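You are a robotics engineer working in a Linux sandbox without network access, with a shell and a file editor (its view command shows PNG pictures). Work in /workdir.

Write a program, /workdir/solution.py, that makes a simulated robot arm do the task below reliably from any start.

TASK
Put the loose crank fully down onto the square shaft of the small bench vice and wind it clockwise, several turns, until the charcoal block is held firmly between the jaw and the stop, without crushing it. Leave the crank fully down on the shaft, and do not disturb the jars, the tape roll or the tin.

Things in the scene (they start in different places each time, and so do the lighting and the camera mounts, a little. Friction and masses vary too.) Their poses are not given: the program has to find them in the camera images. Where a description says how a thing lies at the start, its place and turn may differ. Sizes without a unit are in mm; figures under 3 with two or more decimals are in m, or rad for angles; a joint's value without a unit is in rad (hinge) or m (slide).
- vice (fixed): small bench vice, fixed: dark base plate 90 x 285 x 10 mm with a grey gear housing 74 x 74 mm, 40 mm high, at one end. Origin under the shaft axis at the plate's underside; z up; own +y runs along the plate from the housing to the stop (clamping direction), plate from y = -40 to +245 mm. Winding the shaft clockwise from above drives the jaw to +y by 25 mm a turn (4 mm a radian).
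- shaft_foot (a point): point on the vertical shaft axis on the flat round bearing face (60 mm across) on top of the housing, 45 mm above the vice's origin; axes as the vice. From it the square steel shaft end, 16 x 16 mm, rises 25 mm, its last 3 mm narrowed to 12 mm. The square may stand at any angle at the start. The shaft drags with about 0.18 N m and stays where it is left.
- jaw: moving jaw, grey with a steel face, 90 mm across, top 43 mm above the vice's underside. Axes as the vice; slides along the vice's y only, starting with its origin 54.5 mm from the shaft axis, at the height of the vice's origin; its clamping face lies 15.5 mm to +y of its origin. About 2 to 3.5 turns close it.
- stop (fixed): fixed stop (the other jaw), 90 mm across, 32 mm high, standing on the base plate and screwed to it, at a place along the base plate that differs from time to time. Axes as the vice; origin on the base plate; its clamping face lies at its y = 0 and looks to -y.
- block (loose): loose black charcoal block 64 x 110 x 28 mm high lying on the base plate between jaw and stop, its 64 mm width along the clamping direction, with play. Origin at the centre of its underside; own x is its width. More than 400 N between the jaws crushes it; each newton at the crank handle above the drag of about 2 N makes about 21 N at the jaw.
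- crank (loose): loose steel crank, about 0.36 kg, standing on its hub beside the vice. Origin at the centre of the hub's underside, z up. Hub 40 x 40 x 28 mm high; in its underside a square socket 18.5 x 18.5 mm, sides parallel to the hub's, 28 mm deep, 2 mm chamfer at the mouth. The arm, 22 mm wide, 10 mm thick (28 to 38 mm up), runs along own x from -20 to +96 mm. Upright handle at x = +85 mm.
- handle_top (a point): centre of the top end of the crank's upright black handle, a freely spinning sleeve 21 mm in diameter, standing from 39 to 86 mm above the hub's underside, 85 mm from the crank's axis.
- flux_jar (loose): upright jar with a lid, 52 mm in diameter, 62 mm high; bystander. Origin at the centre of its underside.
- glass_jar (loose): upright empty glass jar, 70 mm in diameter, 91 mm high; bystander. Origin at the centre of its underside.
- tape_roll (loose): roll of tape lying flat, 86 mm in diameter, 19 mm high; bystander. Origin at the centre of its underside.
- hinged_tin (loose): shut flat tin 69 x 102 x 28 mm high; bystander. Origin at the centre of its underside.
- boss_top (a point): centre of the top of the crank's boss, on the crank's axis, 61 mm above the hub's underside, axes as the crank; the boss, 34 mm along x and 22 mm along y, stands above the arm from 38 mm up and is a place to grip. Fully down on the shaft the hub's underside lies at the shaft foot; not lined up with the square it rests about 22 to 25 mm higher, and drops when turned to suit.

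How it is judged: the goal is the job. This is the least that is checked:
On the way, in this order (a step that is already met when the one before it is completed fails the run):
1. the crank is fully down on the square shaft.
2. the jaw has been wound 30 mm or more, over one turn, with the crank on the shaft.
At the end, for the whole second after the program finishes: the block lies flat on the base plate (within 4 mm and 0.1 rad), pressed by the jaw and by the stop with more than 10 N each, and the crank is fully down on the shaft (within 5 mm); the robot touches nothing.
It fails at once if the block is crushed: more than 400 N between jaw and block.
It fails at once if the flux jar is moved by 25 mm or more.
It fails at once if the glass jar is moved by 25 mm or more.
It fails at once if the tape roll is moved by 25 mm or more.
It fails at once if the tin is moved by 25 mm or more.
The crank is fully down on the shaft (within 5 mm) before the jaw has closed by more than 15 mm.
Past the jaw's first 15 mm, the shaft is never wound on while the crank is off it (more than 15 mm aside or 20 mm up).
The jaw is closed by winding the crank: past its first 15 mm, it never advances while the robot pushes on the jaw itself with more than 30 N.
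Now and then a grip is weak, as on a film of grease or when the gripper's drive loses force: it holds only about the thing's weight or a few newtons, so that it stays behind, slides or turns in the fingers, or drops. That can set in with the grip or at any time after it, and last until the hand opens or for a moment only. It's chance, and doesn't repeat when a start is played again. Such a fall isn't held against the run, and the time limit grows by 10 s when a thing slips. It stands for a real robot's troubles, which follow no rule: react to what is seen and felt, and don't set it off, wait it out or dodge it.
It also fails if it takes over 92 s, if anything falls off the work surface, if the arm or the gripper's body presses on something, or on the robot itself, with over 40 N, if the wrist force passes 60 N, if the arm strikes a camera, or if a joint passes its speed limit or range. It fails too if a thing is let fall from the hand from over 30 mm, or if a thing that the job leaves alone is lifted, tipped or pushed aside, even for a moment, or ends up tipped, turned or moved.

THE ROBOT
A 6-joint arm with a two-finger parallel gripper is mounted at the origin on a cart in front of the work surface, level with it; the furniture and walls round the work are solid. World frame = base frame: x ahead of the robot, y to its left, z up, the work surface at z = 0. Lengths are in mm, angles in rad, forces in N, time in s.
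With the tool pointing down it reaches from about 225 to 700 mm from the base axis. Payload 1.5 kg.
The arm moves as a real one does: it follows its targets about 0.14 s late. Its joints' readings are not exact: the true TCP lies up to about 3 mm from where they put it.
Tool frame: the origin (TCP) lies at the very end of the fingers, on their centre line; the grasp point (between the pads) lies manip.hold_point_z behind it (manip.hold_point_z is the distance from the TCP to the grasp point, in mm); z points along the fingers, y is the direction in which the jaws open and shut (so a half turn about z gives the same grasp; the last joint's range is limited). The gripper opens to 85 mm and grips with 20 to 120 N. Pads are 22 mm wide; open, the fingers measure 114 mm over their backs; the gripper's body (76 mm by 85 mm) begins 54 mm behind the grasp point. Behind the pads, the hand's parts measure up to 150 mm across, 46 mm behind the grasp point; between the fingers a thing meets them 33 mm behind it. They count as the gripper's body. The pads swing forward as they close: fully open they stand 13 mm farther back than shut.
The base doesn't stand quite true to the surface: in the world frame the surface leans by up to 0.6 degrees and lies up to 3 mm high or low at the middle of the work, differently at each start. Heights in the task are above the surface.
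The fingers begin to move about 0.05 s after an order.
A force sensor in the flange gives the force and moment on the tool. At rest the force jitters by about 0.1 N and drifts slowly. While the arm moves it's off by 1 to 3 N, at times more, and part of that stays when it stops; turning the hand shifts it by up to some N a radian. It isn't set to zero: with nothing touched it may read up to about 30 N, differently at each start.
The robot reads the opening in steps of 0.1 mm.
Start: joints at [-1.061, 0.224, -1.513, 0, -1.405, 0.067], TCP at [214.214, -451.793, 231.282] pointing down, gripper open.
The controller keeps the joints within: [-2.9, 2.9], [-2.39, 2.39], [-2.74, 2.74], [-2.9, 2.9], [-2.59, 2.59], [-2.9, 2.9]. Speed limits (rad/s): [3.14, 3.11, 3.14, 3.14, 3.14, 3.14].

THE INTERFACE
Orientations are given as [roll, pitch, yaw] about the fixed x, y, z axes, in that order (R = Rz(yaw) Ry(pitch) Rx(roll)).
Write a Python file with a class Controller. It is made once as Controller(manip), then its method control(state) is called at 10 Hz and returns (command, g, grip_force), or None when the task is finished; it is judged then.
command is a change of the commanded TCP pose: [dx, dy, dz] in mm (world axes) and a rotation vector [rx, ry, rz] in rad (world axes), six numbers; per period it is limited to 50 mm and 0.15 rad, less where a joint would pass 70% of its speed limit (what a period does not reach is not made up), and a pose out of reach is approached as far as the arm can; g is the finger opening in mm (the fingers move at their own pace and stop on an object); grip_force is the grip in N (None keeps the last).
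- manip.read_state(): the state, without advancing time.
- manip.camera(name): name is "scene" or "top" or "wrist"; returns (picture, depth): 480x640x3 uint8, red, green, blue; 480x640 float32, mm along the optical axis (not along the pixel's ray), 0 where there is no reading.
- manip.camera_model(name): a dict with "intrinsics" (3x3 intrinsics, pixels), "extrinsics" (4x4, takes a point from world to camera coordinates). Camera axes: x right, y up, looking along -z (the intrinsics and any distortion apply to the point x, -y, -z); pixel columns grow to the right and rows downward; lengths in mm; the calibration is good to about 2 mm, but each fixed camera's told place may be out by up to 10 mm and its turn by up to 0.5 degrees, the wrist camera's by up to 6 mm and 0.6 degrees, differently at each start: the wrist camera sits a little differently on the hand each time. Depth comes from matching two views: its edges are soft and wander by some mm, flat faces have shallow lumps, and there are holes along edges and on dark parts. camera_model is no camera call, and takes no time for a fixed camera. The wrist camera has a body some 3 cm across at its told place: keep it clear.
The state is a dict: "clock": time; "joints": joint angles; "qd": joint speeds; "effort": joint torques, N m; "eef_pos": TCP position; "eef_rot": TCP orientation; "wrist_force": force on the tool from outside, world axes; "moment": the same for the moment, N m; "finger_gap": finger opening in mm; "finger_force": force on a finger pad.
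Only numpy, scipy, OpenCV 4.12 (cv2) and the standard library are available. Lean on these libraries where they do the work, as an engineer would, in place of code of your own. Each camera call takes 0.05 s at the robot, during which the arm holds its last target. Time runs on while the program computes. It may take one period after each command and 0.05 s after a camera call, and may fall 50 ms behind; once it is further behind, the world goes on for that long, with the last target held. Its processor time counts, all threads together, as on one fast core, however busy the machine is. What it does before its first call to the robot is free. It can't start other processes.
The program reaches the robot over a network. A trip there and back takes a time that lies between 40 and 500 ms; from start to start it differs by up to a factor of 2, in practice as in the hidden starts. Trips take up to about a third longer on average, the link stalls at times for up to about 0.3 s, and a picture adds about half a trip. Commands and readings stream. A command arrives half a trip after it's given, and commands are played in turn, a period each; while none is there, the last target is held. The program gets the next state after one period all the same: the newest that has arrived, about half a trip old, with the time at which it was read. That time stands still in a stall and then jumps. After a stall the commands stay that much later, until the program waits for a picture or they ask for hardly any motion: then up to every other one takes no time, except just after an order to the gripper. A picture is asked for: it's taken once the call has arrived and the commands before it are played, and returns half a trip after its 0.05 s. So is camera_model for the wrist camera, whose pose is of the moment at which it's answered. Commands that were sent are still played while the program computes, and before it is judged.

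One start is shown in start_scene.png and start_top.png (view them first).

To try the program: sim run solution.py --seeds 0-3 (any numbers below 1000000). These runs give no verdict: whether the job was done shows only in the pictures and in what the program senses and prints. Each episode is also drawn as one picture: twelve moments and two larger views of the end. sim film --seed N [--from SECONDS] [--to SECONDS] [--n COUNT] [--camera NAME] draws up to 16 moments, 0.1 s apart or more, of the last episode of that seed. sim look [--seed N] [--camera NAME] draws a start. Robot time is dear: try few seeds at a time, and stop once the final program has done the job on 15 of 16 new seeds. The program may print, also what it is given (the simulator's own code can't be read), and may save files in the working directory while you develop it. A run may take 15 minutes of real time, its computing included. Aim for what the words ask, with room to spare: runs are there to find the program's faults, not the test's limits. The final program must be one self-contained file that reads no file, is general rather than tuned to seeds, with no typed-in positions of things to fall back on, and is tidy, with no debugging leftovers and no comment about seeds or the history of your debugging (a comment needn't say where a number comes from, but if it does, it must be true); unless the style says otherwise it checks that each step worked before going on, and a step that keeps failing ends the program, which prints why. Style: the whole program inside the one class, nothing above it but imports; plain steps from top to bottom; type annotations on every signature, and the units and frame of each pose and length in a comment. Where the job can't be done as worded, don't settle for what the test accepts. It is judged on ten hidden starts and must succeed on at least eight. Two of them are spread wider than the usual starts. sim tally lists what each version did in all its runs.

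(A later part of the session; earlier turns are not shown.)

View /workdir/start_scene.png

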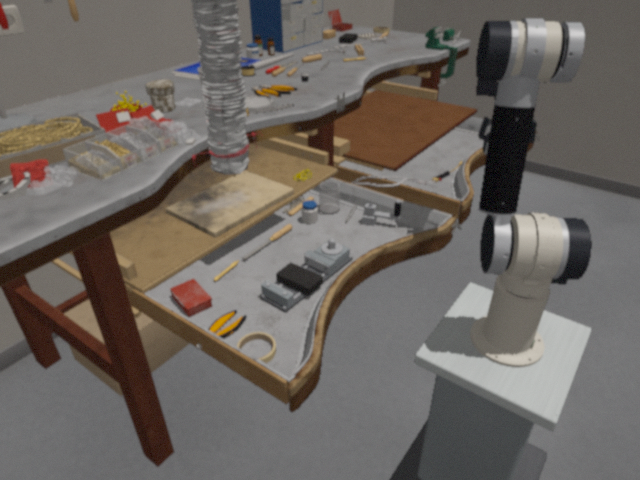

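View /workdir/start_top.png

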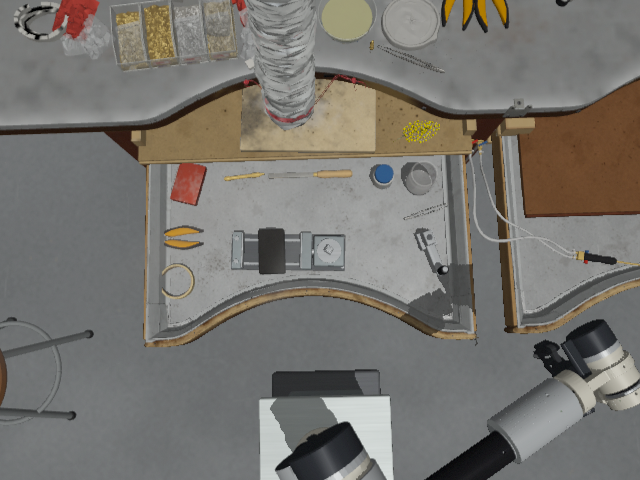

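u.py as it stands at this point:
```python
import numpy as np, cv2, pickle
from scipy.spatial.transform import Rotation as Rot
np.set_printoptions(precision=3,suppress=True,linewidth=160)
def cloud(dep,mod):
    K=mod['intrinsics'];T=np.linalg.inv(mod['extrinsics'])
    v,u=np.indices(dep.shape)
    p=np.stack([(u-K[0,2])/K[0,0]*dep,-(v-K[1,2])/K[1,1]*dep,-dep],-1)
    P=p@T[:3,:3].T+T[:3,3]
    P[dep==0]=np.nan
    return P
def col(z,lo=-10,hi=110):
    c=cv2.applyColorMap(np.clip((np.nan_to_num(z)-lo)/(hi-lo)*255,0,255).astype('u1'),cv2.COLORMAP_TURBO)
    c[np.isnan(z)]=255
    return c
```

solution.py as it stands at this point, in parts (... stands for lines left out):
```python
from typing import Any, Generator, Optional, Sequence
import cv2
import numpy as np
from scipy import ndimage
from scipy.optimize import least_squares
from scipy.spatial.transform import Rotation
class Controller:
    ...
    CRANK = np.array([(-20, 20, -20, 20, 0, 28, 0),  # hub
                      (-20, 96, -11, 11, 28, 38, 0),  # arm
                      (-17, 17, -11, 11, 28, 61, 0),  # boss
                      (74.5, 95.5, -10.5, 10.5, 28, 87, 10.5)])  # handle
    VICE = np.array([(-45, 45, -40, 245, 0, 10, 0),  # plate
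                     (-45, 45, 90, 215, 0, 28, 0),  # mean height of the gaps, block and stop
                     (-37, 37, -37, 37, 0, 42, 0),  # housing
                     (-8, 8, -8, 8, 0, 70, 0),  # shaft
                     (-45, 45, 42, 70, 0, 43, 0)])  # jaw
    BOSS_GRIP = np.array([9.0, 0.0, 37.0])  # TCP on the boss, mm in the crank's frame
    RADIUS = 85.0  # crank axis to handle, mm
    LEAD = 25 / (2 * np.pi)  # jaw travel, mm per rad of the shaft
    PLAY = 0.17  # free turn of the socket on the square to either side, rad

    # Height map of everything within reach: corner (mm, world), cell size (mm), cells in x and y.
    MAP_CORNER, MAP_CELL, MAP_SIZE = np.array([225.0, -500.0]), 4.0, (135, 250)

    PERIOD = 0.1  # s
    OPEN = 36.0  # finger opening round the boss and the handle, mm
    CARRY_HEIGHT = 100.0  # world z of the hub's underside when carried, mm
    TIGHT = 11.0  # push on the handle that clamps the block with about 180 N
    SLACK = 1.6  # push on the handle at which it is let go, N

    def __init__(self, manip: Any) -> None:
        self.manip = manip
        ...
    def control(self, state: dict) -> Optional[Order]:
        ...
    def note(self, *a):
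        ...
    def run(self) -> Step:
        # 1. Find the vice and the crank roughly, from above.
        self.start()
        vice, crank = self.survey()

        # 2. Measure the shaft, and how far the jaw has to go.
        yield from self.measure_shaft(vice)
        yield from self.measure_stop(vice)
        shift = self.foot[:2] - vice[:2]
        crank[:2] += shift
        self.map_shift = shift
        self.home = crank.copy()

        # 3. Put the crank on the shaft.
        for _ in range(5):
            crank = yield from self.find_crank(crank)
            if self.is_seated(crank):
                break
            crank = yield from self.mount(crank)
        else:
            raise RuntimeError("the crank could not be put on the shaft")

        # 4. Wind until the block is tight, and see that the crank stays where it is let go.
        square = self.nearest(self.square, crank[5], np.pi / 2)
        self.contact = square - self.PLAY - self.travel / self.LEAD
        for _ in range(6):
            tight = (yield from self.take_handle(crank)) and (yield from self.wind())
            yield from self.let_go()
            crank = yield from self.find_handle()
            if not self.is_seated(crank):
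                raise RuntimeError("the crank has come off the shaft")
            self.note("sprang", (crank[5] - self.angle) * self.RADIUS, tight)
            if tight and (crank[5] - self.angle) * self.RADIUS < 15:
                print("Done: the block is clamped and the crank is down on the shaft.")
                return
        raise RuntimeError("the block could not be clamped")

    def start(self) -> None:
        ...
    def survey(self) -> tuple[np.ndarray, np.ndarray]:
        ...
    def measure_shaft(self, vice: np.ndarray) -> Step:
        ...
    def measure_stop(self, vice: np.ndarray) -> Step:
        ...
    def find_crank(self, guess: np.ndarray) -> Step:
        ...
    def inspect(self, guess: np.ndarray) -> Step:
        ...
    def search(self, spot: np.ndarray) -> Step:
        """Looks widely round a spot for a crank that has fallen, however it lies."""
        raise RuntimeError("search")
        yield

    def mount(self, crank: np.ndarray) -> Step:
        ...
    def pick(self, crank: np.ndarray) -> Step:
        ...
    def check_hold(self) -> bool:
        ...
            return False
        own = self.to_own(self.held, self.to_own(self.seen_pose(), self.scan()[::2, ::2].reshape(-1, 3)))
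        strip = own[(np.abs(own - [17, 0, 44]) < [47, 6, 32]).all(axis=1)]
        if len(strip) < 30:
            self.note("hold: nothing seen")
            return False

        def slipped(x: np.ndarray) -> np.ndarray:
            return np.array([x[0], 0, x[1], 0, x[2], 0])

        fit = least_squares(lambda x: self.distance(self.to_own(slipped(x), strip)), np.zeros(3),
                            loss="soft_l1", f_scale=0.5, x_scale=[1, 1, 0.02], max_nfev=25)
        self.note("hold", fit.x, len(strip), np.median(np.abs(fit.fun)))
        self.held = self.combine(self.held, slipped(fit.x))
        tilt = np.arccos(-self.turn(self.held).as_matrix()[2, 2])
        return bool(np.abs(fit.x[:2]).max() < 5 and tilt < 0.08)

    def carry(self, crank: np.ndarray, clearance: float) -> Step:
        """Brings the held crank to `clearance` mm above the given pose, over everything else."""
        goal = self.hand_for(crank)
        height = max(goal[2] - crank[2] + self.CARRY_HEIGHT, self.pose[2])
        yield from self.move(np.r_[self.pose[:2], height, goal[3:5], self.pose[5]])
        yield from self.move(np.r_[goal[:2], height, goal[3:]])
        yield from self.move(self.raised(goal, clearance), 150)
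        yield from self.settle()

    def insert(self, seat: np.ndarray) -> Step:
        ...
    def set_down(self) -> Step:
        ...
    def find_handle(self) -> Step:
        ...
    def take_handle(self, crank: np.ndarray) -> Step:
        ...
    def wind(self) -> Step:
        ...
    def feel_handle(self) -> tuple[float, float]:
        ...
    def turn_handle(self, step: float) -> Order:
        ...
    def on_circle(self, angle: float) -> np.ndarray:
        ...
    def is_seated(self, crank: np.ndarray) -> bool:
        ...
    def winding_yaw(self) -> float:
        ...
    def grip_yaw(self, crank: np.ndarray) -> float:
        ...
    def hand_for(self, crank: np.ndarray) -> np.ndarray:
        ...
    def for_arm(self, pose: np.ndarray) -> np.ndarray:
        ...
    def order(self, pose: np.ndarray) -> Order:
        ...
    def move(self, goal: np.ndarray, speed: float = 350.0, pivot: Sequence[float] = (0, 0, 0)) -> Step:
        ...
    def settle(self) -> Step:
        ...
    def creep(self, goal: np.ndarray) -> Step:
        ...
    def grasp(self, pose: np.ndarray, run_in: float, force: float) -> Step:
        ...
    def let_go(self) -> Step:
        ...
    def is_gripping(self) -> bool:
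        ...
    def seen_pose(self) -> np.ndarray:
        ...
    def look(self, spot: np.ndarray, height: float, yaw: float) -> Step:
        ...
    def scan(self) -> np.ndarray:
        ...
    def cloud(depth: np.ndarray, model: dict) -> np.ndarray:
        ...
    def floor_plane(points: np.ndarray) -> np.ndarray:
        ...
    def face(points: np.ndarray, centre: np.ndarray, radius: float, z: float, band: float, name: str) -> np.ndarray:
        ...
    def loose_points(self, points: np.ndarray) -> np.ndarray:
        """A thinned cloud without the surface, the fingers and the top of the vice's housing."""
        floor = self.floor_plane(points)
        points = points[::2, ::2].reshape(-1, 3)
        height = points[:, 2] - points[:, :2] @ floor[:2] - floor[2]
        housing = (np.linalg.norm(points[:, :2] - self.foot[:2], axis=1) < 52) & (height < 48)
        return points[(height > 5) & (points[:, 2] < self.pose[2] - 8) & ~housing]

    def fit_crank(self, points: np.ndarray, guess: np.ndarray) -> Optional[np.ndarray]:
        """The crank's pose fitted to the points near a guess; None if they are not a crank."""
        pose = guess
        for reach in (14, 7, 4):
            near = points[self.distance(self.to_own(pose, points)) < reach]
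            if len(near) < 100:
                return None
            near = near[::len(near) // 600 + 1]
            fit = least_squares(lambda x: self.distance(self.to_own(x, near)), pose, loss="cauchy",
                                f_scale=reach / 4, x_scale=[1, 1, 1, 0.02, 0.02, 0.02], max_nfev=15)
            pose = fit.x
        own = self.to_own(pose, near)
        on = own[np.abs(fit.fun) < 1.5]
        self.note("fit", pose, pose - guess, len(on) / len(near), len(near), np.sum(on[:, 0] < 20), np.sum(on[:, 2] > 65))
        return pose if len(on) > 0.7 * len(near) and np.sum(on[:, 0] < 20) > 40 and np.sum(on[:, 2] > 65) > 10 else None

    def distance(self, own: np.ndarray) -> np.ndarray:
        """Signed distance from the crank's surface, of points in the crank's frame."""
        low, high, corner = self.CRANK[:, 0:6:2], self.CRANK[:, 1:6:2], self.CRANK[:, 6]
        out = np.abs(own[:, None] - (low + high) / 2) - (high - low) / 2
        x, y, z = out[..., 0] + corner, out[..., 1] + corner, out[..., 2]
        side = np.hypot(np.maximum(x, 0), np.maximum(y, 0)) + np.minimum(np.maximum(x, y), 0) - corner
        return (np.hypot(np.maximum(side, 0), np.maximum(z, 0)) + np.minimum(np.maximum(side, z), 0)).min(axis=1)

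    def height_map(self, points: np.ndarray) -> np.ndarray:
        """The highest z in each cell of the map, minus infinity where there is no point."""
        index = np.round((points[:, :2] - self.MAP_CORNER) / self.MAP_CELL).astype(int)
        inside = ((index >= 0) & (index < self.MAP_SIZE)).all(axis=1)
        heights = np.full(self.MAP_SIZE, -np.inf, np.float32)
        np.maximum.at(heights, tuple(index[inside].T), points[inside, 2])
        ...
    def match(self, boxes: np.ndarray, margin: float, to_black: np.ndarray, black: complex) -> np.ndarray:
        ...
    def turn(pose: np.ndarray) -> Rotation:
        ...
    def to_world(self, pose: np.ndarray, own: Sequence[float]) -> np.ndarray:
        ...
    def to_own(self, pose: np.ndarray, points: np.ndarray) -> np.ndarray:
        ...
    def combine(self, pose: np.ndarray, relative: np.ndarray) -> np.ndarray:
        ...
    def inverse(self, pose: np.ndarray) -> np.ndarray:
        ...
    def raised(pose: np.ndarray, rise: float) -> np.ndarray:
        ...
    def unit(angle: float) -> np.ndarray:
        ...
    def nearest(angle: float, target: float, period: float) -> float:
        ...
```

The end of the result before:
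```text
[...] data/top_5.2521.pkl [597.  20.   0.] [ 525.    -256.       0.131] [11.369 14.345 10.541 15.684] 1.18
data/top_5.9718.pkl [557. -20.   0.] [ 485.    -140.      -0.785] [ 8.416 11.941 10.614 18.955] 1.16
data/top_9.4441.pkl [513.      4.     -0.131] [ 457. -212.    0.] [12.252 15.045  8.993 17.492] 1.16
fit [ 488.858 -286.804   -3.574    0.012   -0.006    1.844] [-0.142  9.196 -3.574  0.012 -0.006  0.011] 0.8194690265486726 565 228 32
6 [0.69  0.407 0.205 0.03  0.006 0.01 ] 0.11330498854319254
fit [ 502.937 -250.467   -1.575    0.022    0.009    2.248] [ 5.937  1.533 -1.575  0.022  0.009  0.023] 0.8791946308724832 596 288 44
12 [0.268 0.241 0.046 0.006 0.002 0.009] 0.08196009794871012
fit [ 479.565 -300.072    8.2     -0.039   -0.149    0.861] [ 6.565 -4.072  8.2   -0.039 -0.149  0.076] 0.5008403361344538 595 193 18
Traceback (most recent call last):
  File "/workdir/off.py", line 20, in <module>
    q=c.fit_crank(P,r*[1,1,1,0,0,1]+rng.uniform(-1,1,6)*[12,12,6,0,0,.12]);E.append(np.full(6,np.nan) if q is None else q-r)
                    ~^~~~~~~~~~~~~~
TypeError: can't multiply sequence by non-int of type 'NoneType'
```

```bash
cd /workdir; cat > off2.py <<'E'
from u import *
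import glob,time
from scipy.optimize import least_squares
from solution import Controller
rng=np.random.default_rng(0)
def fitc(self,points,guess,stages,loss):
    pose=guess.copy()
    for reach,fs,tilt in stages:
        near=points[self.distance(self.to_own(pose,points))<reach]
        near=near[::len(near)//500+1];p0=pose
        fit=least_squares(lambda x:np.r_[self.distance(self.to_own(x,near)),tilt*(x-p0)[3:5]],pose,loss=loss,f_scale=fs,x_scale=[1,1,1,.02,.02,.02],max_nfev=25,ftol=1e-3)
        pose=fit.x
    return pose,np.mean(abs(fit.fun)<1.5)
def fit4(self,points,guess,stages,loss):
    pose=guess.copy()
    for reach,fs,free in stages:
        near=points[self.distance(self.to_own(pose,points))<reach]
        near=near[::len(near)//500+1];S=np.diag([1,1,1,.02,.02,.02])[free]
        fit=least_squares(lambda x:self.distance(self.to_own(pose+x@S,near)),np.zeros(len(free)),loss=loss,f_scale=fs,max_nfev=25,ftol=1e-3)
        pose=pose+fit.x@S
    return pose,np.mean(abs(fit.fun)<1.5)
A=[0,1,2,3,4,5];F=[0,1,2,5];G=[0,1,5]
for f in sorted(glob.glob('data/w_*')):
    d=pickle.load(open(f,'rb'));vp,va,cp,ca=d['est'];c=Controller(None);c.foot=np.r_[vp,45];c.pose=np.r_[0,0,135,0,0,0.]
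    C=c.cloud(*d['crank'][1:3]);P=c.loose_points(C);z=c.floor_plane(C)@np.r_[cp,1]
    r,s=fit4(c,P,np.r_[cp,z,0,0,ca],[(14,3,G),(7,1.5,F),(3,1,A)],'cauchy');print(r,s,z)
    for st,loss in (([(14,3,G),(7,1.5,F),(3,1,A)],'cauchy'),([(14,3,F),(7,1.5,F),(3,1,A)],'cauchy'),([(10,5,F),(6,3,F),(3,1,A)],'soft_l1'),([(10,2,F),(10,2,F),(5,1,A),(3,1,A)],'cauchy')):
        E=[];t=time.time()
        for i in range(30):
            q,s=fit4(c,P,r*[1,1,1,0,0,1]+rng.uniform(-1,1,6)*[12,12,3,0,0,.12],st,loss);E.append(np.r_[q-r,s])
        E=np.array(E);bad=np.abs(E[:,:3]).max(1)>2
        print(bad.sum(),np.abs(E[~bad]).max(0),(time.time()-t)/30,E[bad][:2].ravel())
E
OMP_NUM_THREADS=1 python3 off2.py
```

```text
[ 489.321 -286.34    -3.635   -0.009   -0.01     1.859] 0.8585365853658536 -3.7193219795906156
0 [0.878 0.679 0.237 0.021 0.009 0.024 0.863] 0.06086091995239258 []
0 [0.858 0.558 0.165 0.014 0.008 0.02  0.861] 0.060227402051289874 []
2 [1.254 0.933 0.178 0.029 0.006 0.031 0.871] 0.06485129197438558 [-0.669 -2.209  0.105  0.001  0.006 -0.036  0.8   -0.679 -2.411  0.165  0.014  0.005 -0.031  0.801]
0 [0.73  0.474 0.146 0.012 0.007 0.018 0.841] 0.0798065185546875 []
[ 503.753 -249.84    -1.549    0.003    0.009    2.249] 0.8815489749430524 -1.5918259622243358
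0 [0.688 0.515 0.023 0.019 0.002 0.002 0.886] 0.04934030373891195 []
0 [0.643 0.537 0.025 0.018 0.001 0.001 0.884] 0.051124405860900876 []
0 [0.458 0.258 0.051 0.011 0.002 0.002 0.893] 0.047277363141377766 []
0 [0.565 0.478 0.094 0.019 0.002 0.005 0.892] 0.057205518086751304 []
[ 473.391 -304.506    7.554    0.015    0.004    0.838] 0.8654708520179372 7.228136023606538
0 [1.696 1.334 0.224 0.045 0.003 0.023 0.864] 0.06783759593963623 []
0 [1.468 1.294 0.197 0.045 0.003 0.019 0.86 ] 0.06314023335774739 []
4 [1.422 1.503 0.239 0.051 0.005 0.025 0.86 ] 0.06151161193847656 [ 5.481 -6.217 -0.37   0.069 -0.008  0.148  0.678  0.717 -2.368 -0.13   0.001 -0.005  0.043  0.793]
0 [1.136 1.032 0.205 0.039 0.004 0.017 0.857] 0.08183162212371826 []
```

```bash
cd /workdir; python3 - <<'E'
s=open('solution.py').read()
a=s.index("    def fit_crank(");b=s.index("    def distance(")
s=s[:a]+'''    def fit_crank(self, points: np.ndarray, guess: np.ndarray) -> Optional[np.ndarray]:
        """The crank's pose fitted to the points near a guess; None if they are not a crank."""
        pose = guess
        for reach, free in ((14, self.LEVEL), (7, self.LEVEL), (5, self.FREE), (3, self.FREE)):
            near = points[self.distance(self.to_own(pose, points)) < reach]
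            if len(near) < 100:
                return None
            pose = self.align(near, pose, free, reach / 4)
        if np.abs(pose[3:5]).max() < 0.08:
            pose = self.align(near, pose * [1, 1, 1, 0, 0, 1], self.LEVEL, 1)
        own = self.to_own(pose, near)
        on = own[np.abs(self.distance(own)) < 1.5]
        at_hub, at_handle = np.sum(on[:, 0] < 20), np.sum(on[:, 2] > 65)
        self.note("fit", pose, pose - guess, len(on) / len(near), len(near), at_hub, at_handle)
        return pose if len(on) > 0.75 * len(near) and at_hub > 80 and at_handle > 20 else None

    def align(self, points: np.ndarray, pose: np.ndarray, free: list[int], scatter: float) -> np.ndarray:
        """Adjusts the `free` entries of the crank's pose to points that scatter by `scatter` mm."""
        points = points[::len(points) // 500 + 1]
        units = np.diag([1, 1, 1, 0.02, 0.02, 0.02])[free]
        fit = least_squares(lambda x: self.distance(self.to_own(pose + x @ units, points)), np.zeros(len(free)),
                            loss="cauchy", f_scale=scatter, ftol=1e-3, max_nfev=25)
        return pose + fit.x @ units

'''+s[b:]
s=s.replace('''    PERIOD = 0.1  # s
''','''    LEVEL, UPRIGHT, FREE = [0, 1, 2, 5], [0, 2, 4], [0, 1, 2, 3, 4, 5]  # entries of a pose that a fit adjusts
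    PERIOD = 0.1  # s
''').replace("LEVEL, UPRIGHT, FREE","LEVEL, IN_PADS, FREE")
a=s.index("\n        def slipped(");b=s.index("    def carry(")
s=s[:a]+'''        slip = self.align(strip, self.align(strip, np.zeros(6), self.IN_PADS, 4), self.IN_PADS, 0.7)
        self.note("hold", slip[[0, 2, 4]], len(strip), np.median(np.abs(self.distance(self.to_own(slip, strip)))))
        self.held = self.combine(self.held, slip)
        tilt = np.arccos(-self.turn(self.held).as_matrix()[2, 2])
        return bool(np.abs(slip[:3]).max() < 5 and tilt < 0.08)

'''+s[b:]
s=s.replace('''        crank[:2] += shift
        self.map_shift = shift
''','''        crank[:2] += shift
        crank[2] = self.foot[2] - 45 + self.slope @ (crank[:2] - self.foot[:2])
        self.map_shift = shift
''')
s=s.replace('''        raise RuntimeError("search")
        yield
''','''        yaw = np.arctan2(spot[1], spot[0]) + 2.7
        points = self.loose_points((yield from self.look(spot + 45 * self.unit(yaw), 220, yaw)))
        # What stood there at the start, but for the crank itself.
        cells = np.moveaxis(np.indices(self.MAP_SIZE), 0, -1) * self.MAP_CELL + self.MAP_CORNER + self.map_shift
        own = self.to_own(self.home, np.dstack([cells, np.full(self.MAP_SIZE, 30)]).reshape(-1, 3))
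        before = np.where(self.distance(own).reshape(self.MAP_SIZE) < 14, 0, self.heights)
        before = ndimage.maximum_filter(before, 5)
        index = np.round((points[:, :2] - self.MAP_CORNER - self.map_shift) / self.MAP_CELL).astype(int)
        index = tuple(np.clip(index, 0, np.subtract(self.MAP_SIZE, 1)).T)
        new = (before[index] > -20) & (points[:, 2] - self.home[2] > before[index] + 10)
        counts = np.zeros(self.MAP_SIZE)
        np.add.at(counts, index, new)
        labels = ndimage.label(ndimage.binary_dilation(counts > 1))[0][index] * new
        sizes = np.bincount(labels, minlength=2)[1:]
        self.note("search", np.sort(sizes)[::-1][:6])
        for label in np.argsort(-sizes)[:3] + 1:
            thing = points[labels == label]
            if len(thing) < 150:
                break
            # Try the arm both ways along the thing's length, rolled every way.
            middle = thing.mean(axis=0)
            x, y, z = np.linalg.svd(thing - middle, full_matrices=False)[2][0]
            few, tries = thing[::len(thing) // 150], []
            for sign in (1, -1):
                for roll in np.arange(4) * np.pi / 2:
                    pose = np.array([0, 0, 0, roll, 0, np.arctan2(sign * y, sign * x)])
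                    pose[:3] = middle - self.to_world(pose, [30, 0, 42]) - [0, 0, 12]
                    pose = self.align(few, self.align(few, pose, self.FREE, 10), self.FREE, 2)
                    tries.append((np.mean(np.minimum(np.abs(self.distance(self.to_own(pose, thing))), 4)), *pose))
            self.note("tries", np.array(sorted(tries))[:3])
            crank = self.fit_crank(points, np.r_[min(tries)[1:4], self.turn(np.array(min(tries)[1:])).as_euler("xyz")])
            if crank is not None:
                return crank
        return None
''')
open('solution.py','w').write(s)
E
cat solution.py devtail.py > dev.py; sim run dev.py --seeds 12-15
```

```text
seed 12: ran (60.94 s, 1.02 s of it while the program computed)
  peaks (forces smoothed over 0.04 s; joint_speed as a share of its limit): {'wrist_N': 24.35, 'joint_speed': 0.48}
  printed:
    3.57 shaft [540.907  44.969  50.778] 0.522 1030
    6.97 shaft [540.562  48.653  50.596] 0.480 933
    8.48 vice [540.734  46.811  47.844] 0.498 travel 62.466 [ 1.842 -0.172 -2.844]
    10.88 fit [ 474.456 -307.243    4.305    0.       0.       0.842] [ 9.722  1.946 -0.551  0.     0.     0.056] 0.834 2466 900 218
    15.86 gripped 19.992 99.312 [-2.006  1.822 19.195]
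    16.76 hold [-0.117  0.107  0.013] 1484 0.421
    19.84 hold [ 0.194 -0.719  0.   ] 1476 0.452
    22.44 hold [-0.494  0.461  0.004] 1489 0.407
    22.44 insert 0 1.062 [ 0.278 -0.126  0.603]
    22.94 opened [0.715 2.832 0.171]
    24.95 fit [541.474  46.153  47.998   0.      0.      2.079] [ 0.74  -0.658  0.154  0.     0.     0.011] 0.815 2298 880 176
    29.82 gripped 19.890 26.836 [-0.636  0.568  0.961]
    34.62 tight False 922.999 3.453
    36.03 eased 5.962 0.659 [-5.621 -0.169 10.072]
    36.43 opened [ 0.485 -0.117 -0.529]
    38.23 fit [540.041  46.607  47.393   0.      0.     -3.195] [-0.693 -0.205 -0.451  0.     0.     0.017] 0.843 2254 866 166
    38.23 sprang 3.147 False
    43.18 gripped 19.890 27.824 [-0.518  0.262  0.495]
    54.88 tight True -2.087 11.083
    57.28 eased 18.958 1.058 [0.054 2.44  6.555]
    57.58 opened [-0.614  0.494 -0.737]
    59.27 fit [540.416  46.637  47.883   0.      0.    -13.648] [-0.318 -0.174  0.04   0.     0.     0.028] 0.867 2277 1040 155
    59.27 sprang 4.638 True
    Done: the block is clamped and the crank is down on the shaft.
    key 23.2443 end 59.275
seed 13: ran (55.29 s, 0.99 s of it while the program computed)
  peaks (forces smoothed over 0.04 s; joint_speed as a share of its limit): {'wrist_N': 21.89, 'joint_speed': 0.48}
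  printed:
    3.58 shaft [584.617 -36.318  47.65 ] 0.558 1056
    6.94 shaft [592.592 -34.776  47.051] 0.603 953
    8.48 vice [588.605 -35.547  46.175] 0.578 travel 81.138 [ 0.771  3.987 -1.175]
    10.34 fit [ 477.801 -132.9      1.767    0.       0.      -2.46 ] [ 9.196  6.648 -0.21   0.     0.     0.027] 0.858 2487 1133 181
    14.68 gripped 19.992 98.965 [-2.312  0.651 21.157]
    15.47 hold [-0.668 -0.298  0.005] 1209 0.460
    18.43 hold [-0.077 -0.442  0.   ] 1194 0.469
    20.88 hold [-0.503  0.272  0.01 ] 1215 0.494
    20.88 insert 0 0.905 [ 0.472 -0.351  0.628]
    21.34 opened [3.798 3.983 0.025]
    23.34 fit [589.415 -35.794  46.302   0.      0.      5.287] [ 0.81  -0.246  0.126  0.     0.    -0.003] 0.853 2384 1050 186
    28.05 gripped 19.992 27.115 [-0.021 -0.188  0.853]
    48.65 tight True -13.381 11.503
    51.45 eased 20.154 1.206 [-1.369 -1.882 -0.723]
    51.75 opened [-0.595  0.533 -0.501]
    53.65 fit [587.983 -36.072  46.439   0.      0.    -15.245] [-0.621 -0.525  0.263  0.     0.     0.023] 0.884 2225 922 209
    53.65 sprang 5.190 True
    Done: the block is clamped and the crank is down on the shaft.
    key 14.0339 end 53.65
seed 14: ran (52.04 s, 1.08 s of it while the program computed)
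  peaks (forces smoothed over 0.04 s; joint_speed as a share of its limit): {'wrist_N': 19.47, 'joint_speed': 0.48}
  printed:
    3.44 shaft [531.682 -30.797  46.504] -0.122 961
    6.80 shaft [535.507 -34.593  45.939] -0.150 858
    8.25 vice [533.594 -32.695  45.611] -0.132 travel 69.936 [-1.898  1.913 -0.611]
    10.31 fit [ 480.226 -180.801    1.279    0.       0.       0.119] [-5.369  3.894 -0.062  0.     0.    -0.012] 0.841 2135 800 188
    14.54 gripped 20.094 99.308 [-0.103  2.551 18.069]
    15.34 hold [-0.559  0.003  0.006] 1426 0.434
    18.20 hold [ 0.207 -0.509 -0.003] 1415 0.402
    20.66 hold [-0.472  0.331  0.009] 1426 0.436
    20.66 insert 0 1.157 [ 0.637 -0.039  0.872]
    21.12 opened [-0.226  0.976  0.306]
    23.42 fit [534.342 -33.025  45.811   0.      0.      1.439] [ 0.748 -0.33   0.2    0.     0.     0.   ] 0.872 2347 953 202
    28.14 gripped 19.992 26.023 [-0.232  0.144  0.683]
    46.63 tight True -25.371 11.593
    48.44 eased 16.283 1.594 [-3.085  0.817  0.486]
    48.74 opened [ 0.337  0.172 -0.498]
    50.44 fit [532.469 -34.499  45.372   0.      0.    -16.462] [-1.125 -1.803 -0.239  0.     0.    -0.041] 0.828 2142 815 160
    50.44 sprang 1.796 True
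    Done: the block is clamped and the crank is down on the shaft.
    key 12.1326 end 50.4417
seed 15: ran (49.98 s, 1.13 s of it while the program computed)
  peaks (forces smoothed over 0.04 s; joint_speed as a share of its limit): {'wrist_N': 22.12, 'joint_speed': 0.49}
  printed:
    3.51 shaft [508.687 -36.973  45.284] -0.218 960
    6.87 shaft [498.241 -35.556  44.865] -0.238 916
    8.42 vice [503.464 -36.265  45.037] -0.228 travel 59.593 [ 0.708 -5.223 -0.037]
    10.47 fit [ 405.852 -294.068   -1.557    0.       0.       0.888] [ 2.388  2.197 -0.12   0.     0.    -0.028] 0.836 2182 809 184
    14.72 gripped 19.890 99.249 [-1.162  2.099 22.19 ]
    15.52 hold [-0.109  0.756  0.014] 1412 0.417
    18.17 hold [ 0.052 -0.386  0.   ] 1411 0.419
    20.53 hold [-0.691  0.352  0.012] 1433 0.436
    20.53 insert 0 2.117 [0.672 0.291 1.78 ]
    20.98 opened [ 0.521 -1.188  0.28 ]
    23.38 fit [504.438 -36.99   45.66    0.      0.      1.346] [ 0.974 -0.725  0.623  0.     0.     0.003] 0.878 2248 931 169
    28.02 gripped 19.890 27.455 [-0.02  -0.303  0.46 ]
    44.22 tight True -16.404 11.500
    46.22 eased 18.552 1.362 [ 1.917 -1.776 -0.22 ]
    46.52 opened [ 0.232 -0.12  -0.289]
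    48.32 fit [504.191 -36.932  45.155   0.      0.    -13.802] [ 0.727 -0.668  0.118  0.     0.     0.014] 0.881 2235 1011 189
    48.32 sprang 4.355 True
    Done: the block is clamped and the crank is down on the shaft.
    key 4.6737 end 48.3167
seed 12 drawn, picture: /workdir/pics/film_22_12.png
seed 13 drawn, picture: /workdir/pics/film_22_13.png
seed 14 drawn, picture: /workdir/pics/film_22_14.png
seed 15 drawn, picture: /workdir/pics/film_22_15.png
4 run
```

```bash
cd /workdir; awk '$1>10.5 && $1<16 || $1>19.8 && $1<36.5' data/r_23.2443.txt | cut -c1-120; echo; awk '$1>41' data/r_12.1326.txt| cut -c1-120
```

View /workdir/pics/film_22_12.png

```text
10.88 fit [ 474.456 -307.243    4.305    0.       0.       0.842] [ 9.722  1.946 -0.551  0.     0.     0.056] 0.834 2466
12.37   c 34.000 1.049 [0. 0. 0.]
12.47   c 31.500 3.434 [-0.263  0.403  0.445]
12.57   c 29.934 4.480 [-0.187  0.375  0.42 ]
12.67   c 29.414 2.997 [-0.05   0.531  0.195]
12.77   c 27.411 3.249 [-0.287  0.558  0.495]
12.87   c 25.660 3.866 [0.024 0.205 0.572]
12.88   c 24.526 4.885 [-0.059  0.582  0.724]
13.06   c 24.411 2.118 [0.046 0.275 0.001]
13.17   c 21.911 3.798 [-0.228  0.294  0.299]
13.27   c 20.709 4.412 [-0.333  0.231  0.503]
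13.37   c 20.121 3.818 [0.055 0.436 0.337]
13.46   c 18.939 3.331 [-0.307  0.152 -0.306]
13.57   c 17.270 3.738 [-0.312 -0.102  0.43 ]
13.67   c 16.007 4.169 [-0.522 -0.294  0.393]
13.77   c 15.176 3.706 [-0.405 -0.143  0.275]
13.87   c 13.882 3.504 [-0.137  0.089  0.989]
13.96   c 12.386 3.935 [0.035 0.055 0.599]
14.07   c 11.321 3.887 [0.339 0.099 0.506]
14.17   c 10.208 3.686 [-0.09   0.272  0.427]
14.27   c 8.894 3.670 [-0.023 -0.192  0.252]
14.37   c 7.564 3.874 [-0.037 -0.377  0.47 ]
14.47   c 6.438 3.826 [0.064 0.183 0.881]
14.57   c 5.264 3.698 [ 0.15  -0.022  0.148]
14.66   c 3.962 3.840 [-0.057  0.502  0.29 ]
14.77   c 2.802 3.740 [-0.016 -0.083  0.099]
14.87   c 1.542 3.790 [-0.316  0.133  0.724]
14.97   c 0.332 3.760 [-0.359 -0.675  0.066]
15.07   c 0.000 2.875 [-0.037 -0.495  0.169]
15.17   c 0.000 1.691 [-0.612  0.344 -0.159]
15.27   c 0.000 0.845 [-0.42  -0.429 -0.068]
15.86 gripped 19.992 99.312 [-2.006  1.822 19.195]
19.84 hold [ 0.194 -0.719  0.   ] 1476 0.452
19.84   c 33.279 1.055 [0. 0. 0.]
20.14   c 30.779 3.202 [-0.422  0.008  0.411]
20.24   c 28.981 4.480 [ 0.401 -0.06   0.535]
20.34   c 28.461 2.926 [-0.393  0.08   0.265]
20.44   c 26.387 3.197 [-0.303 -0.003  0.49 ]
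20.54   c 24.584 3.890 [-0.382  0.364  0.084]
20.64   c 23.474 3.329 [0.103 0.357 0.071]
20.74   c 21.803 3.289 [-0.482 -0.169 -0.079]
20.84   c 20.092 3.625 [-0.562  0.028 -0.23 ]
20.94   c 18.717 3.449 [-0.669  0.476  0.181]
21.03   c 17.167 3.495 [-0.515  0.25   0.107]
21.14   c 15.662 3.389 [-1.064 -0.051 -0.239]
21.23   c 14.051 3.630 [-0.772 -0.182  0.083]
21.34   c 12.681 3.335 [-1.047  0.117  0.814]
21.44   c 11.015 3.463 [-0.669  0.195  0.228]
21.54   c 9.478 3.517 [-0.48  -0.193 -0.089]
21.64   c 7.995 3.425 [-0.876 -0.685  0.728]
21.73   c 6.420 3.572 [-0.737 -0.459  0.127]
21.84   c 4.992 3.362 [-0.776 -0.24   0.277]
21.93   c 3.354 3.608 [-0.195  0.211  0.137]
22.04   c 1.961 3.368 [-0.297 -0.043 -0.01 ]
22.14   c 0.329 3.464 [-0.381  0.157  0.061]
22.24   c -0.000 2.648 [-2.134  1.499 11.069]
22.44 hold [-0.494  0.461  0.004] 1489 0.407
22.44 insert 0 1.062 [ 0.278 -0.126  0.603]
22.94 opened [0.715 2.832 0.171]
24.95 fit [541.474  46.153  47.998   0.      0.      2.079] [ 0.74  -0.658  0.154  0.     0.     0.011] 0.815 2298 880 1
26.53   c 38.000 0.337 [0. 0. 0.]
26.63   c 35.500 2.901 [-0.118  0.162  0.173]
26.73   c 33.401 4.777 [-0.305  0.33   0.114]
26.83   c 33.177 4.522 [-0.336  0.053  0.009]
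26.93   c 32.699 4.381 [-0.491  0.149  0.201]
27.03   c 32.080 3.577 [-0.074  0.664  0.056]
27.13   c 30.658 3.590 [-0.147  0.875  0.02 ]
27.23   c 29.248 3.707 [-0.473  0.641 -0.069]
27.33   c 27.954 3.481 [-0.118  0.415 -0.517]
27.43   c 26.435 3.492 [-0.382  0.518 -0.151]
27.53   c 24.927 3.565 [-0.81   0.8   -0.352]
27.63   c 23.492 3.429 [-1.065  0.681 -0.597]
27.73   c 21.921 3.426 [-0.916  0.43  -0.272]
27.83   c 20.347 3.464 [-1.069  0.591 -0.276]
27.93   c 18.811 3.567 [-1.066  0.066  0.094]
28.03   c 17.378 3.289 [-0.65   0.48  -0.216]
28.13   c 15.667 3.478 [-0.18   0.278 -0.331]
28.23   c 14.145 3.481 [-0.314  0.452 -0.022]
28.33   c 12.626 3.388 [-0.053 -0.017  0.275]
28.43   c 11.015 3.564 [-0.301  0.432  0.46 ]
28.53   c 9.579 3.333 [-0.717  0.509 -0.03 ]
28.63   c 7.912 3.454 [-0.292  0.327 -0.393]
28.73   c 6.366 3.600 [-0.089  0.328 -0.214]
28.83   c 4.965 3.278 [-0.065  0.689  0.008]
28.93   c 3.244 3.465 [-0.501  0.365 -0.125]
29.03   c 1.708 3.497 [-0.449  0.556  0.664]
29.12   c 0.205 3.519 [-0.465  0.781  0.042]
29.23   c 0.000 2.150 [-1.078  0.251 -0.096]
29.32   c -0.000 0.921 [-0.134  0.6   -0.193]
29.82 gripped 19.890 26.836 [-0.636  0.568  0.961]
29.82   w [1349.46  1349.471    0.281   -0.636    0.568    0.961   19.89    26.836]
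29.93   w [1347.96  1349.472    0.283   -0.484    0.291    1.128   19.89    26.837]
30.03   w [1344.96  1349.501   -0.461   -0.993    2.749    3.645   19.89    27.158]
30.07   w [1340.46  1349.571   -0.014   -2.664    4.836    7.258   19.89    27.623]
30.23   w [1334.46  1345.517    1.873   -7.258   10.482   12.254   19.89    28.454]
30.33   w [1326.96  1339.77     2.967   -8.136   11.965   12.91    19.89    28.489]
30.43   w [1317.96  1332.413    3.311   -7.18    11.821   11.918   19.89    28.3  ]
30.53   w [1307.46  1325.092    3.833   -5.497    7.092    9.292   19.89    28.071]
30.63   w [1296.46  1316.271    3.726   -4.393    5.603    8.878   19.89    28.026]
30.73   w [1285.46  1305.891    3.162   -3.114    5.976    8.636   19.89    27.995]
30.83   w [1274.46  1294.934    2.61    -1.699    6.799    7.902   19.89    27.982]
30.93   w [1263.46  1283.882    3.199   -2.12     4.377    8.235   19.89    27.973]
31.02   w [1252.46  1273.765    2.601   -0.971    4.519    8.117   19.89    27.969]
31.13   w [1241.46  1261.821    2.957   -0.92     4.302    8.998   19.89    27.944]
31.23   w [1230.46  1250.807    2.807    0.391    5.11     8.105   19.89    27.913]
31.32   w [1219.46  1240.719    3.017    0.146    4.463    8.23    19.89    27.876]
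31.43   w [1208.46  1228.818    2.688   -0.238    3.209    8.846   19.89    27.816]
31.53   w [1197.46  1217.85     3.021   -0.063    3.458    7.698   19.89    27.75 ]
31.63   w [1186.46  1206.902    2.993    1.1      3.71     8.145   19.89    27.66 ]
31.73   w [1175.46  1195.946    2.256    2.462    3.02     7.459   19.89    27.557]
31.82   w [1164.46  1185.837    1.826    4.058    2.462    7.244   19.89    27.393]
31.93   w [1153.46  1173.627    1.323    5.006    1.357    8.919   19.89    27.469]
32.03   w [1142.46  1162.988    3.129    1.882    2.928    7.733   19.89    27.413]
32.13   w [1131.46  1152.276    3.371    3.46     2.612    8.263   19.89    27.515]
32.23   w [1120.46  1141.475    1.619    1.891    1.       8.725   19.89    27.471]
32.33   w [1109.46  1130.684    2.285    2.037    1.493    7.454   19.89    27.519]
32.43   w [1098.46  1119.911    3.174    2.129    2.378    7.504   19.89    27.635]
32.52   w [1087.46  1110.057    3.594    2.99     2.136    6.278   19.89    27.769]
32.58   w [1076.46  1103.775    3.819    2.589    2.821    7.73    19.89    27.863]
32.58   w [1065.46  1103.775    3.819    2.589    2.821    7.73    19.89    27.863]
32.83   w [1064.775 1079.679    2.681    2.229    1.529    6.202   19.89    28.036]
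32.93   w [1053.775 1073.895    3.03     2.725    1.334    7.562   19.89    28.264]
33.03   w [1042.775 1068.       2.717    2.384    1.416    7.184   19.89    28.201]
33.13   w [1031.775 1062.461    4.241    4.117    1.023    7.925   19.89    28.358]
33.23   w [1023.461 1052.925    2.774    2.871   -0.392    8.74    19.89    28.354]
33.33   w [1013.925 1042.182    3.422    3.481   -1.817    7.545   19.89    28.132]
33.43   w [1003.182 1032.191    2.128    2.29     1.778    6.394   19.89    28.141]
33.53   w [ 993.191 1023.438    4.173    4.961    3.713    6.041   19.89    28.434]
33.63   w [ 984.438 1013.757    3.481    4.057    1.31     6.22    19.89    28.112]
33.73   w [ 974.757 1004.607    3.273    4.157    1.348    6.783   19.89    27.953]
33.83   w [965.607 995.22    3.628   3.715  -0.817   6.693  19.89   27.822]
33.93   w [956.22  985.486   4.311   3.26   -2.843   7.051  19.89   27.77 ]
34.03   w [946.486 976.381   3.861   1.957  -3.577   6.252  19.89   27.755]
34.13   w [937.381 967.458   3.409   0.959  -3.701   9.04   19.89   27.795]
34.23   w [928.458 958.499   3.71   -3.301  -6.894  11.794  19.89   28.009]
34.33   w [919.499 949.568   3.296  -8.295  -8.448  14.028  19.89   28.345]
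34.43   w [910.568 940.462   2.803 -10.433  -7.526  15.466  19.89   28.525]
34.53   w [901.462 931.378   3.226 -12.724  -7.289  16.457  19.89   28.747]
34.62   w [892.378 922.999   3.453 -14.084  -6.376  18.551  19.89   28.88 ]
34.62 tight False 922.999 3.453
34.73   e 0.463 912.872 4.654 [-12.672  -5.694  16.272]
34.83   e 1.227 903.610 3.702 [-6.624 -3.516  9.81 ]
34.93   e 1.752 898.638 3.550 [-5.091 -3.121 10.696]
35.03   e 2.240 897.709 3.284 [-3.774 -2.93   9.023]
35.13   e 2.661 897.715 3.454 [-4.065 -3.072  8.841]
35.23   e 3.124 897.713 3.399 [-4.146 -3.009  8.932]
35.33   e 3.574 897.716 3.469 [-3.859 -3.108  8.896]
35.43   e 4.041 897.715 3.424 [-3.846 -3.063  9.232]
35.53   e 4.497 897.711 3.062 [-3.73  -2.711  9.064]
35.63   e 4.863 897.713 3.336 [-3.719 -2.987  8.805]
35.73   e 5.297 897.709 3.060 [-3.483 -2.733  9.067]
35.83   e 5.662 897.947 1.654 [-4.078 -1.273  9.523]
35.93   e 5.962 898.262 1.214 [-5.006 -0.761  9.688]
36.03 eased 5.962 0.659 [-5.621 -0.169 10.072]
36.43 opened [ 0.485 -0.117 -0.529]

41.04   w [123.74  145.968   2.222   2.104  -0.755   7.226  19.992  26.995]
41.14   w [112.74  135.168   2.399   2.648  -0.337   6.046  19.992  26.851]
41.24   w [101.74  124.479   2.793   2.506  -1.365   5.269  19.992  26.803]
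41.34   w [ 90.74  113.744   2.487   1.997  -1.546   5.656  19.992  26.758]
41.44   w [ 80.879 103.068   2.443   0.628  -2.544   5.987  19.992  26.738]
41.54   w [72.497 92.943  2.193 -2.195 -3.669  7.617 19.992 26.802]
41.64   w [65.57  83.889  3.113 -6.044 -5.823  9.418 19.992 27.003]
41.74   w [59.632 75.931  1.985 -6.923 -4.163 11.166 19.992 27.131]
41.84   w [54.437 69.029  2.388 -6.803 -3.907 11.256 19.992 27.12 ]
41.94   w [50.022 63.062  2.227 -7.372 -3.302 11.19  19.992 27.15 ]
42.04   w [46.268 57.887  2.422 -7.795 -3.062 11.369 19.992 27.147]
42.14   w [43.078 53.452  2.857 -8.333 -3.098 10.949 19.992 27.133]
42.24   w [40.366 49.646  2.79  -7.542 -2.669 10.624 19.992 27.005]
42.34   w [38.061 46.363  2.012 -5.948 -1.689  8.243 19.992 26.805]
42.44   w [36.102 43.572  1.993 -4.386 -1.616  6.328 19.992 26.587]
42.54   w [34.437 41.222  2.277 -3.263 -1.915  4.462 19.992 26.387]
42.64   w [32.837 39.066  2.95  -1.26  -2.802  2.006 19.992 26.12 ]
42.74   w [31.237 36.497  2.842  4.162 -3.601 -1.726 19.992 25.703]
42.84   w [29.637 34.113  2.771  8.324 -4.504 -4.802 19.992 25.362]
42.94   w [28.037 32.454  2.634 10.276 -4.978 -6.59  19.992 25.154]
43.04   w [26.437 31.045  3.213 11.386 -6.028 -8.538 19.992 25.028]
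43.14   w [24.837 29.336  2.046  9.529 -4.598 -7.168 19.992 25.18 ]
43.24   w [23.237 27.823  3.045  9.501 -5.82  -6.031 19.992 25.234]
43.34   w [21.637 26.294  2.796  8.732 -5.532 -5.806 19.992 25.291]
43.44   w [20.037 24.772  2.555  7.97  -5.224 -5.139 19.992 25.355]
43.54   w [18.437 23.251  2.818  7.767 -5.606 -4.235 19.992 25.42 ]
43.64   w [16.837 21.725  2.381  7.11  -5.081 -3.92  19.992 25.473]
43.74   w [15.237 20.197  2.46   5.808 -4.834 -3.996 19.992 25.523]
43.84   w [13.637 18.667  2.546  5.913 -5.107 -3.432 19.992 25.569]
43.94   w [12.037 17.133  2.252  4.969 -4.536 -3.285 19.992 25.615]
44.04   w [10.437 15.597  2.575  3.988 -4.58  -2.317 19.992 25.663]
44.14   w [ 8.837 14.057  2.237  4.238 -4.435 -1.812 19.992 25.71 ]
44.24   w [ 7.237 12.51   2.201  3.253 -4.031 -1.454 19.992 25.769]
44.34   w [ 5.637 10.965  2.21   2.987 -4.002 -0.972 19.992 25.801]
44.44   w [ 4.037  9.412  1.917  3.013 -3.777 -0.706 19.992 25.845]
44.54   w [ 2.437  7.603  2.057  2.728 -3.886 -1.554 19.992 25.792]
44.64   w [ 0.837  5.801  2.788  2.389 -4.641 -1.902 19.992 25.779]
44.74   w [-0.763  3.863  2.35   2.568 -4.355 -1.912 19.992 25.78 ]
44.84   w [-2.363  1.969  2.291  2.158 -4.138 -2.147 19.992 25.754]
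44.94   w [-3.963  0.194  1.861  1.886 -3.536 -2.191 19.992 25.737]
45.04   w [-5.563 -1.611  2.003  2.133 -3.98  -2.351 19.992 25.738]
45.14   w [-7.163 -3.492  1.822  2.273 -3.97  -2.553 19.992 25.729]
45.24   w [-8.763 -5.333  2.254  1.762 -4.234 -3.246 19.992 25.714]
45.34   w [-10.363  -7.037   2.403   1.548  -4.357  -2.938  19.992  25.719]
45.44   w [-11.963  -8.769   2.907   1.183  -4.815  -2.932  19.992  25.72 ]
45.54   w [-13.563 -10.45    2.763   1.109  -4.663  -2.719  19.992  25.724]
45.64   w [-15.163 -12.104   3.072   0.905  -5.     -3.144  19.992  25.751]
45.74   w [-16.763 -13.483   3.446   0.274  -5.008  -2.2    19.992  25.877]
45.84   w [-18.363 -14.924   3.944  -0.816  -4.724  -1.228  19.992  26.004]
45.94   w [-19.963 -16.249   5.048  -1.79   -5.37   -0.665  19.992  26.136]
46.04   w [-21.563 -17.552   5.694  -2.451  -5.672  -0.265  19.992  26.276]
46.14   w [-23.163 -18.862   6.439  -3.198  -6.018   0.622  19.992  26.426]
46.23   w [-24.763 -20.066   7.509  -4.285  -6.459   1.769  19.992  26.553]
46.34   w [-26.363 -21.496   8.637  -5.684  -6.622   1.794  19.992  26.703]
46.44   w [-27.963 -22.831   9.835  -6.803  -7.186   2.963  19.992  26.85 ]
46.54   w [-29.563 -24.168  10.453  -7.992  -6.739   3.692  19.992  26.998]
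46.63   w [-31.163 -25.371  11.593  -9.146  -7.125   4.325  19.992  27.163]
46.63 tight True -25.371 11.593
46.74   e 1.500 -26.821 12.039 [-9.569 -7.305  5.123]
46.84   e 3.000 -27.234 12.338 [-10.134  -7.056   6.201]
46.94   e 4.500 -27.231 12.254 [-10.164  -6.879   6.144]
47.04   e 6.000 -27.230 12.422 [-10.278  -7.005   5.85 ]
47.14   e 7.500 -26.759 9.441 [-5.619 -8.178  2.035]
47.24   e 9.000 -25.467 7.366 [ -1.329 -10.172  -0.982]
47.34   e 10.442 -24.018 6.031 [  0.619 -10.25   -2.331]
47.44   e 11.549 -22.852 5.489 [ 0.5   -9.093 -2.509]
47.54   e 12.522 -21.743 4.609 [ 0.756 -7.902 -2.273]
47.64   e 13.274 -20.839 4.400 [ 0.505 -7.2   -2.305]
47.74   e 13.974 -20.076 3.803 [ 0.579 -6.316 -2.429]
47.84   e 14.525 -19.456 3.356 [ 0.479 -5.491 -1.885]
47.94   e 14.964 -18.908 3.011 [ 0.09  -4.522 -1.861]
48.04   e 15.316 -18.511 2.815 [-0.809 -3.253 -1.433]
48.14   e 15.620 -17.630 3.051 [-1.621 -2.719 -0.906]
48.24   e 15.983 -16.709 2.236 [-2.002 -1.151 -0.51 ]
48.34   e 16.283 -15.997 1.573 [-2.444  0.227  0.075]
48.44 eased 16.283 1.594 [-3.085  0.817  0.486]
48.74 opened [ 0.337  0.172 -0.498]
50.44 fit [532.469 -34.499  45.372   0.      0.    -16.462] [-1.125 -1.803 -0.239  0.     0.    -0.041] 0.828 2142 815 1
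50.44 sprang 1.796 True
```

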